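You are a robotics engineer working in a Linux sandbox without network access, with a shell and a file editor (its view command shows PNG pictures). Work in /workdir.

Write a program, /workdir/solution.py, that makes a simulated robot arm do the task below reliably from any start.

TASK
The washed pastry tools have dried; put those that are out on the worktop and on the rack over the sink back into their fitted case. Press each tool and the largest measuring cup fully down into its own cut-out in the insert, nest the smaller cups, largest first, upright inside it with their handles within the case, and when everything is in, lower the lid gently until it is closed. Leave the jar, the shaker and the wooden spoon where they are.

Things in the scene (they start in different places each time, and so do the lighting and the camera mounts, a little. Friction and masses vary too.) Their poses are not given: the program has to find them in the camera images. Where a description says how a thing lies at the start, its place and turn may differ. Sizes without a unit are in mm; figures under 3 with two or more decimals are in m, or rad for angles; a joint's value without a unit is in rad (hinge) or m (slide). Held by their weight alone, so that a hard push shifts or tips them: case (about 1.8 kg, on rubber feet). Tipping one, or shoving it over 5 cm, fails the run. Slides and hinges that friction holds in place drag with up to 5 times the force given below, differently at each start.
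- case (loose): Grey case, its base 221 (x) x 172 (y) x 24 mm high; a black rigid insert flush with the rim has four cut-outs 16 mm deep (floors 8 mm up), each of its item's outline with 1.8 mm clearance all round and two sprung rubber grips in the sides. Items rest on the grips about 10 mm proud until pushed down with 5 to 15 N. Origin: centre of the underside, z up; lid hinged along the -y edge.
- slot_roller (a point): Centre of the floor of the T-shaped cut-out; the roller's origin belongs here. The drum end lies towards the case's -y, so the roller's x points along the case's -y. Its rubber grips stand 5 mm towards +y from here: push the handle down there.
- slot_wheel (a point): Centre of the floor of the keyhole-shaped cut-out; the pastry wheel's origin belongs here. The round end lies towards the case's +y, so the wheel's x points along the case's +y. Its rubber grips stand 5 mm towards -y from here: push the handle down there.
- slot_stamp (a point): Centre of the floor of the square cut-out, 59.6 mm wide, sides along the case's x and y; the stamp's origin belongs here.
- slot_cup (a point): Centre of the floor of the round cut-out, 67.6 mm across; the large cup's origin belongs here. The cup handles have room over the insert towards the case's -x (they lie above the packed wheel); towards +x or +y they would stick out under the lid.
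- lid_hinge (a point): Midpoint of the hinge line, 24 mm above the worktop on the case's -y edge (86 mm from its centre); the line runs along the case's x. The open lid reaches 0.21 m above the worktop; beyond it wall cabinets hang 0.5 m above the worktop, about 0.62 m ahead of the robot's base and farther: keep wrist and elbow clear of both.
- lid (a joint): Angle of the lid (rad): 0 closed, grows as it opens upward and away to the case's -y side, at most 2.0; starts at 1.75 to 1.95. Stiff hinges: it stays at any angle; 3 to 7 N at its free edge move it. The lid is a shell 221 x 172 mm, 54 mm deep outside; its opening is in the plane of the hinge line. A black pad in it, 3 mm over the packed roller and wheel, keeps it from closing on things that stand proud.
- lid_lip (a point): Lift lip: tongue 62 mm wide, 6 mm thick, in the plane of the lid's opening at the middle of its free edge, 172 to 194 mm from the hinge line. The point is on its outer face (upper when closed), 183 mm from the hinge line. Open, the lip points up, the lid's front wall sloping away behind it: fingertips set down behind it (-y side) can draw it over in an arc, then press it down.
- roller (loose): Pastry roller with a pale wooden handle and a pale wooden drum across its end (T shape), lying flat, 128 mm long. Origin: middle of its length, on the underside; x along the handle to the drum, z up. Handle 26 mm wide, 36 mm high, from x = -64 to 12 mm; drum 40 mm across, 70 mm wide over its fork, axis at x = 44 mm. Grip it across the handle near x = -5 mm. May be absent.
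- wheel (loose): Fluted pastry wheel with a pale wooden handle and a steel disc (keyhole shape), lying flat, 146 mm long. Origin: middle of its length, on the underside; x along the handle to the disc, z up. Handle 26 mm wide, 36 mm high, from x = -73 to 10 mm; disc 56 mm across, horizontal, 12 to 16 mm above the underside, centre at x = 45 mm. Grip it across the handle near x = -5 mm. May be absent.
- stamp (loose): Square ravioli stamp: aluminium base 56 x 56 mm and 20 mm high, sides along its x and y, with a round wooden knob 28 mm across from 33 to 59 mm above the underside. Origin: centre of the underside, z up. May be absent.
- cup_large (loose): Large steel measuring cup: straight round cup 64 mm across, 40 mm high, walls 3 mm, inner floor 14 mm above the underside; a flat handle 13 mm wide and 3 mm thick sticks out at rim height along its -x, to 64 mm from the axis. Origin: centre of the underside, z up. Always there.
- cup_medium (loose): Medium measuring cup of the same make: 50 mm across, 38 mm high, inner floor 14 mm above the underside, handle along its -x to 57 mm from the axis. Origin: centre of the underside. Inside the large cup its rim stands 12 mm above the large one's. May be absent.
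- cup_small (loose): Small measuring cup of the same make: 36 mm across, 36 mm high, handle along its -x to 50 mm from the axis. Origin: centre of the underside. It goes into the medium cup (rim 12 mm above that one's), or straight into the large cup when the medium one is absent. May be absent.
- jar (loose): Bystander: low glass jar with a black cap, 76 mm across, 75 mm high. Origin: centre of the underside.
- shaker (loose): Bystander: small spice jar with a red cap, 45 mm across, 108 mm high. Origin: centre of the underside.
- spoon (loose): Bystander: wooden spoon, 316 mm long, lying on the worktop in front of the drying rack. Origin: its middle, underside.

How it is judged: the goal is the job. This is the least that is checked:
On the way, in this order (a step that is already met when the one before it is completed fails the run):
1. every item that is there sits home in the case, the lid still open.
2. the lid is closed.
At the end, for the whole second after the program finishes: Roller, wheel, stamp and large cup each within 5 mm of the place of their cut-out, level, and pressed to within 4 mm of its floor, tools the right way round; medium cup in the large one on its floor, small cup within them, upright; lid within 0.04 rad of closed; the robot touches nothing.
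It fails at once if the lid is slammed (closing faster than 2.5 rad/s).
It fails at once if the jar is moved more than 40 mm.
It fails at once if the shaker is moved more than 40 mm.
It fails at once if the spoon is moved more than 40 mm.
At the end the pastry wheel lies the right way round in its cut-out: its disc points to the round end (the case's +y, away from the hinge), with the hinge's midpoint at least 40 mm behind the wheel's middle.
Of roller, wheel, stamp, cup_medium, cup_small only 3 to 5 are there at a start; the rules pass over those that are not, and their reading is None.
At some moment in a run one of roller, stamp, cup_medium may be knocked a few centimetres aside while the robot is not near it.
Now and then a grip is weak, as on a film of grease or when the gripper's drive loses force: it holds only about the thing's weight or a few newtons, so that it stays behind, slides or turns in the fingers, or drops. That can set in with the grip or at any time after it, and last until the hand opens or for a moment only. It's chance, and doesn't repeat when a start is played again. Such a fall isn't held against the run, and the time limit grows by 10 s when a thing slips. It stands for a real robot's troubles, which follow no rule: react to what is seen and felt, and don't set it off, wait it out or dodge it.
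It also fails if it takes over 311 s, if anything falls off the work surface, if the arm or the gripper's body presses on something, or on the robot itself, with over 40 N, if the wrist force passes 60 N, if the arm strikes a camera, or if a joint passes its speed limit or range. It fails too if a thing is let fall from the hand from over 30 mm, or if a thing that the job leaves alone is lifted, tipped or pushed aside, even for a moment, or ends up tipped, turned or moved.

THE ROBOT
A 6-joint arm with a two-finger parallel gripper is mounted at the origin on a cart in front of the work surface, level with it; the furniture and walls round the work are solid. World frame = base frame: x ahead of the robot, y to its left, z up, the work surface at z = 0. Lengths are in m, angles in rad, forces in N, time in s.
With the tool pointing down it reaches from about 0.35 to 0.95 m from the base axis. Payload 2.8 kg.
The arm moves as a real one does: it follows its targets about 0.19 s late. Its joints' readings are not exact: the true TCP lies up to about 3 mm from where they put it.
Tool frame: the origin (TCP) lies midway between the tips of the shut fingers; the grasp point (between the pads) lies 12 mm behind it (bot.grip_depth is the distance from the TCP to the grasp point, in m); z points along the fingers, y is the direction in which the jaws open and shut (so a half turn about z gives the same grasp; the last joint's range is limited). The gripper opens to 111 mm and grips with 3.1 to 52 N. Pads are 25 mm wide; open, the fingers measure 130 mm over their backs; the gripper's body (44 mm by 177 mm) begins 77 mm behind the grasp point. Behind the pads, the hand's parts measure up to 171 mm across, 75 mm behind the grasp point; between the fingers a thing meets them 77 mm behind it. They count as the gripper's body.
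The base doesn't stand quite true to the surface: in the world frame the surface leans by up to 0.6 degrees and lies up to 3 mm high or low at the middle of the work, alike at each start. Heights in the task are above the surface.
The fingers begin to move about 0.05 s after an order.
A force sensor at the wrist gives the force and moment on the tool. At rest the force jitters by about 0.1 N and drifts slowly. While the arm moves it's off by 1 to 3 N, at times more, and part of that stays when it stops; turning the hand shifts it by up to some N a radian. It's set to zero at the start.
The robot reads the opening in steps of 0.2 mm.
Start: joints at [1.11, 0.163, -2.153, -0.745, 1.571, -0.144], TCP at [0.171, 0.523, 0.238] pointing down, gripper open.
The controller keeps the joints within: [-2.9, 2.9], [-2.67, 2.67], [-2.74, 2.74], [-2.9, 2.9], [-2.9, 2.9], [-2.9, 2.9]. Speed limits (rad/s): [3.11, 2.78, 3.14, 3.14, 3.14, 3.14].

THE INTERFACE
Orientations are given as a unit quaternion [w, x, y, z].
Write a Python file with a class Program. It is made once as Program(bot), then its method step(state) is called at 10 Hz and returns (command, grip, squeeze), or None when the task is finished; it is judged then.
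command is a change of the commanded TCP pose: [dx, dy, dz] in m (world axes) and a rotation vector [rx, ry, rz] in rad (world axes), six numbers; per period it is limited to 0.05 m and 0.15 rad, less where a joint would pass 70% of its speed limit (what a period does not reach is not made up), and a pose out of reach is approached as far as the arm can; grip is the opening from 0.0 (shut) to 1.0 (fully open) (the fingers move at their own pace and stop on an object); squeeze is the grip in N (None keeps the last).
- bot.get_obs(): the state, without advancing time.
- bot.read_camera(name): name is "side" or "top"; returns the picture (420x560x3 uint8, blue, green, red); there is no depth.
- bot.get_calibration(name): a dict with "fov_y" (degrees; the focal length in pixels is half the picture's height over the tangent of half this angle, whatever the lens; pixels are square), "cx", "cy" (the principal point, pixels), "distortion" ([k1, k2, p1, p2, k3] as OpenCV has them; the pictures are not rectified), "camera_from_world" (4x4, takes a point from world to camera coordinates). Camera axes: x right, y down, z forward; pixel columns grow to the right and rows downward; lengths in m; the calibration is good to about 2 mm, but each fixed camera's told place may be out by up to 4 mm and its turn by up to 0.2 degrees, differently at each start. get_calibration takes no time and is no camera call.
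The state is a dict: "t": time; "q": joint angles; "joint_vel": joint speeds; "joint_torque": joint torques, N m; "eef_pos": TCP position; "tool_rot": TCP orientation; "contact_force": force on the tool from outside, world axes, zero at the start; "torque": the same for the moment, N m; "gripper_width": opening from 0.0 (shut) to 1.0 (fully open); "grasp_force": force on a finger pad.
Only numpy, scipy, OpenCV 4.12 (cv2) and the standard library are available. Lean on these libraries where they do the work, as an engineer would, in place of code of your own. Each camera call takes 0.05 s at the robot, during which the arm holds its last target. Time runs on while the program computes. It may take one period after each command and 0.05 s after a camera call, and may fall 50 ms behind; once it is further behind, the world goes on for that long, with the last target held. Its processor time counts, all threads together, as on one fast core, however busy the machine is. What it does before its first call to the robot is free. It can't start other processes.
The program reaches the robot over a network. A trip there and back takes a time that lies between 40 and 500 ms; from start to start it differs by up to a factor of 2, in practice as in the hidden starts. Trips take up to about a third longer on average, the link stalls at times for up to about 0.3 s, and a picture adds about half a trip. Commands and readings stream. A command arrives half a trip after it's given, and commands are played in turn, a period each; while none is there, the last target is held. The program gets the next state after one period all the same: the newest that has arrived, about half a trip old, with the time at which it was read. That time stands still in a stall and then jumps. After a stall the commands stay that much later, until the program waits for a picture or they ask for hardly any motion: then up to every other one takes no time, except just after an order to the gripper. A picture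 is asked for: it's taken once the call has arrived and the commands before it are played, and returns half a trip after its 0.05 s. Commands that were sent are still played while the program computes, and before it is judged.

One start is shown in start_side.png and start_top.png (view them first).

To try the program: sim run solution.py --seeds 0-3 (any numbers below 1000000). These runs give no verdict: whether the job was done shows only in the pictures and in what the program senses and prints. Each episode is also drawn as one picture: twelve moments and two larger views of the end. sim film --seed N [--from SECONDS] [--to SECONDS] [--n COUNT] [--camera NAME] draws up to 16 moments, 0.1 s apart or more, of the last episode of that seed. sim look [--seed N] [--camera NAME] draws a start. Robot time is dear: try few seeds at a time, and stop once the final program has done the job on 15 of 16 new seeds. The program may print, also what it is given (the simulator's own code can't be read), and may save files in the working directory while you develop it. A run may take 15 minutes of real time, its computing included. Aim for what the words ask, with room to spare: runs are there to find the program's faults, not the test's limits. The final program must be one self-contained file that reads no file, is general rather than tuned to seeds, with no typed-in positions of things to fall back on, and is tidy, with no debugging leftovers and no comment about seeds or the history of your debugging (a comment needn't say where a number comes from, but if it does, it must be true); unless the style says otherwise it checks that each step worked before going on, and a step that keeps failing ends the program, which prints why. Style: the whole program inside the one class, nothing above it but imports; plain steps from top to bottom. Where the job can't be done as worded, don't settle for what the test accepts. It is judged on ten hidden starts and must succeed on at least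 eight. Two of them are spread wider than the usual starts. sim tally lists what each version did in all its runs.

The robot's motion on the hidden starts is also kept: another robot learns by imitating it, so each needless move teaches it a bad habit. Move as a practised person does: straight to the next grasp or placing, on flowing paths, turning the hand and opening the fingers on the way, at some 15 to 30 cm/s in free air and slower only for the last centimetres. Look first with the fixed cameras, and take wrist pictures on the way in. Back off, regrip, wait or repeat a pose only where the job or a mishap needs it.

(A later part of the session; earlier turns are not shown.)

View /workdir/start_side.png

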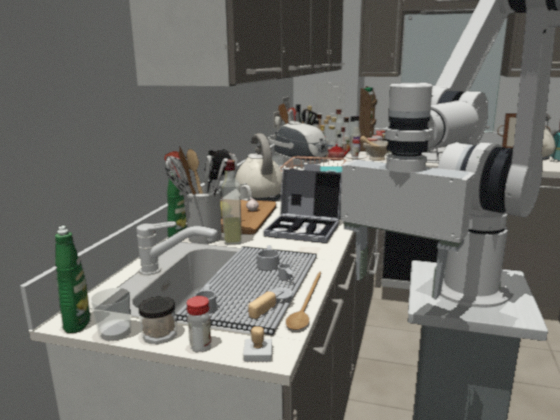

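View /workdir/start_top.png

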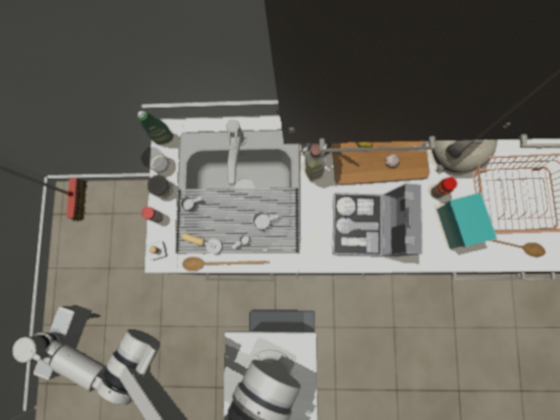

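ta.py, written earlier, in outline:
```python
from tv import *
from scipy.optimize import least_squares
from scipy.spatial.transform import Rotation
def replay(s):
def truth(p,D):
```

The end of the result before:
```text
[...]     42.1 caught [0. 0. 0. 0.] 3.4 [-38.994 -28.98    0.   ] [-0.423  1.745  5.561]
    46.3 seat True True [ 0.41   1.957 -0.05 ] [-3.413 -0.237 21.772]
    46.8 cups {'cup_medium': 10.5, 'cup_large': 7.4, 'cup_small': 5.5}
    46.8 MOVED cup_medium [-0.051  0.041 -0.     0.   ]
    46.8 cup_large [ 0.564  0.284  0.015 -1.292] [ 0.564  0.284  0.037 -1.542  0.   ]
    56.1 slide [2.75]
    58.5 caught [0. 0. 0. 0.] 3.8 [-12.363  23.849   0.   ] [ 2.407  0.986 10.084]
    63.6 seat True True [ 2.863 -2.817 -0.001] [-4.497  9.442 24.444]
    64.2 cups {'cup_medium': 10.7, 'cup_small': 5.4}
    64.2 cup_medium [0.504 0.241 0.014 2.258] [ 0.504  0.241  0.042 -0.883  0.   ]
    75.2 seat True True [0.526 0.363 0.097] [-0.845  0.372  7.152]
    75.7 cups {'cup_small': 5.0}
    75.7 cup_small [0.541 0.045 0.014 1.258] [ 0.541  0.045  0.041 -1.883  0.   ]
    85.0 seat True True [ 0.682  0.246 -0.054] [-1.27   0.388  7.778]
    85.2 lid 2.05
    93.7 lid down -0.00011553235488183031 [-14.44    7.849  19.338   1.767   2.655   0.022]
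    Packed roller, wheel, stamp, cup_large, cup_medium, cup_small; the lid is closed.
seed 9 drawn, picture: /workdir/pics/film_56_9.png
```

```bash
cd /workdir; cat > ti.py <<'E'
from ta import *
A={}
for s in sys.argv[1:]:
    p,F,D=replay(s);N=D['note'];p.camera=p.corrected(F[-1][2]['corr']);c=p.case=p.fit_case(F[0][0],F[-1][2]['case'])[0]
    print(s,[((n[2]-c*1e3)[[0,1,3]]).round(1).tolist() for n in N if n[1]=='case'],'toponly',(p.fit_case(F[0][0][:1],c)[0]-c)*1e3)
    for n in N:
        if n[1] in p.GRIPS: name=n[1]
        if n[1]=='held': held=np.r_[n[2]*[.001,0,.001],n[3]];hy=n[2][1]
        if n[1]=='seat' and name in p.TOOLS and n[-3]:
            p.state=[l for l in D['log'] if l['t']==n[0]][-1];q=p.item_pose(held)
            G=[f for f in F if f[1]['t']>n[0]+2 and f[1]['eef_pos'][1]>-.06]
            if not G: continue
            r=p.fit_tool(G[0][0][:1],name,q)[0];e=(p.to_local(c,[r[:3]])-p.to_local(c,[q[:3]]))[0,:2]*1e3;f=(p.to_local(c,[r[:3]])[0,:2]-p.SLOTS[name][:2])*1e3
            print('    ',name,'seen-hand',e,'seen-slot',f,'yaw',round((r-q)[3]*1e3));A.setdefault(name,[]).append(np.r_[e,f])
for k,v in A.items(): print(k,np.mean(v,0),np.std(v,0))
E
python3 ti.py 1 2 3 4 5 6 7 8 9
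cat > tj.py <<'E'
from ta import *
p,F,D=replay(8);o=[]
for V,st,a in F[::2][:6]:
    q=a['loose'].get('stamp',np.array([.436,.397,0,0]));o.append(crop(p,V[0],q,np.zeros((0,3)),41,6));m=p.project(p.camera['top'],q[:3]+[0,0,.05]).round().astype(int);print(V[0].colour[m[1],m[0]],V[0].colour[m[1]+12,m[0]])
sheet(o,6)
E
python3 tj.py
```

View /workdir/v.png

```text
1 [[0.2, 1.4, 0.0], [0.1, 0.8, -0.6], [-0.1, 0.2, 0.0]] toponly [ 0.    0.5   0.   -1.25]
     stamp seen-hand [-0.35 -1.61] seen-slot [ 1.08 -1.06] yaw 69
     roller seen-hand [ 2.03 -2.69] seen-slot [ 2.24 -1.86] yaw -6
2 [[0.4, 0.8, 0.6], [-0.2, 0.1, -1.3], [-0.1, -0.1, 1.2], [-0.2, -0.1, 1.9]] toponly [ 0.25 -0.69  0.   -1.88]
     stamp seen-hand [ 1.86 -0.67] seen-slot [0.94 0.58] yaw 59
     roller seen-hand [ 3.02 -1.14] seen-slot [ 2.73 -1.13] yaw -3
     wheel seen-hand [0.04 1.56] seen-slot [0.52 0.67] yaw 47
3 [[0.6, 0.6, 0.6], [-0.6, 0.4, 0.6], [-0.2, 0.0, 0.0]] toponly [-0.38 -0.88  0.    3.75]
     stamp seen-hand [ 1.07 -0.92] seen-slot [2.04 1.33] yaw 0
     roller seen-hand [ 2.84 -1.1 ] seen-slot [2.41 0.17] yaw 11
4 [[-0.2, 1.1, -1.9], [0.1, 0.4, -0.6], [-0.1, 0.2, 0.0]] toponly [ 0.19  0.19  0.   -6.25]
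     stamp seen-hand [ 1.96 -1.03] seen-slot [-0.58 -1.12] yaw 73
     wheel seen-hand [-0.48 -2.07] seen-slot [-0.21 -1.71] yaw 33
5 [[-0.2, 1.5, 1.2], [0.3, 0.6, 0.0], [-0.2, 0.6, -1.2]] toponly [-0.12  0.31  0.   -4.37]
     roller seen-hand [ 2.21 -0.91] seen-slot [ 2.08 -1.34] yaw 9
     wheel seen-hand [-0.66 -1.21] seen-slot [ 0.45 -0.5 ] yaw 45
6 [[2.7, 1.8, -3.7], [0.1, 0.5, -0.6], [0.0, 0.4, 1.9], [0.0, 0.0, 0.0]] toponly [-0.31  0.31  0.    0.62]
     roller seen-hand [ 0.57 -0.42] seen-slot [ 2.34 -0.89] yaw 3
     wheel seen-hand [ 0.5  -1.95] seen-slot [ 0.42 -2.04] yaw 34
     stamp seen-hand [ 0.64 -1.61] seen-slot [0.72 0.11] yaw -50
7 [[3.1, 1.7, -11.9], [0.1, 0.4, 0.0], [-0.1, 0.2, 0.0], [-0.1, 0.1, -0.6]] toponly [-0.25  0.12  0.   -3.12]
     roller seen-hand [ 0.76 -0.28] seen-slot [ 1.94 -0.85] yaw 6
     wheel seen-hand [ 0.47 -0.41] seen-slot [ 0.21 -1.04] yaw 38
     stamp seen-hand [ 1.66 -2.08] seen-slot [ 1.42 -1.71] yaw 55
8 [[-0.1, 0.3, -1.2], [0.0, 0.0, 0.0]] toponly [-0.25  0.25  0.    2.5 ]
     roller seen-hand [ 1.5  -0.69] seen-slot [ 1.75 -0.14] yaw 2
     wheel seen-hand [-0.63 -0.25] seen-slot [ 0.04 -1.05] yaw 34
9 [[0.4, -0.1, 0.0], [-0.1, 0.1, -1.2], [-0.1, 0.2, -0.6], [0.0, 0.0, 0.0]] toponly [-0.69  0.06  0.    1.88]
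     roller seen-hand [ 1.64 -1.24] seen-slot [ 2.08 -0.66] yaw -9
     wheel seen-hand [-0.05 -1.63] seen-slot [ 0.78 -1.49] yaw 47
     stamp seen-hand [ 0.76 -0.87] seen-slot [1.08 1.24] yaw 9
stamp [ 1.08 -1.25  0.96 -0.09] [0.76 0.47 0.74 1.13]
roller [ 1.82 -1.06  2.2  -0.84] [0.83 0.7  0.28 0.6 ]
wheel [-0.12 -0.85  0.32 -1.02] [0.45 1.18 0.31 0.83]
[134. 194. 200.] [212. 207. 201.]
[132. 192. 199.] [210. 205. 199.]
[213. 208. 202.] [214. 208. 202.]
[213. 208. 202.] [213. 208. 202.]
[209. 205. 199.] [210. 205. 199.]
[212. 207. 201.] [206. 207. 201.]
```

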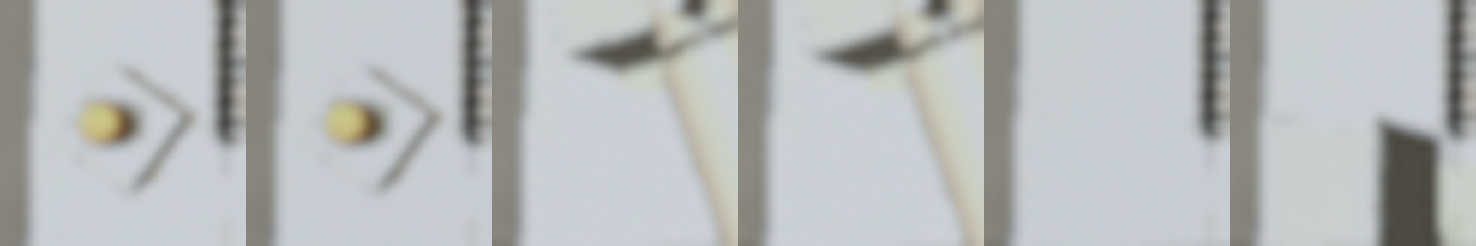

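```bash
cd /workdir; cat > vp.py <<'E'
from ta import *
p,F,D=replay(sys.argv[1]);o=[]
for V,st,a in F:
    if float(sys.argv[2])<=st['t']<=float(sys.argv[3]):
        q=np.array([.5,float(sys.argv[4]),0,0]);o.append(np.hstack([crop(p,v,q,np.zeros((0,3)),121,4) for v in V]));cv2.putText(o[-1],'%.1f'%st['t'],(0,14),0,.6,(0,0,255))
sheet(o[:6],2)
E
python3 vp.py 8 12 38 .33
```

View /workdir/v.png

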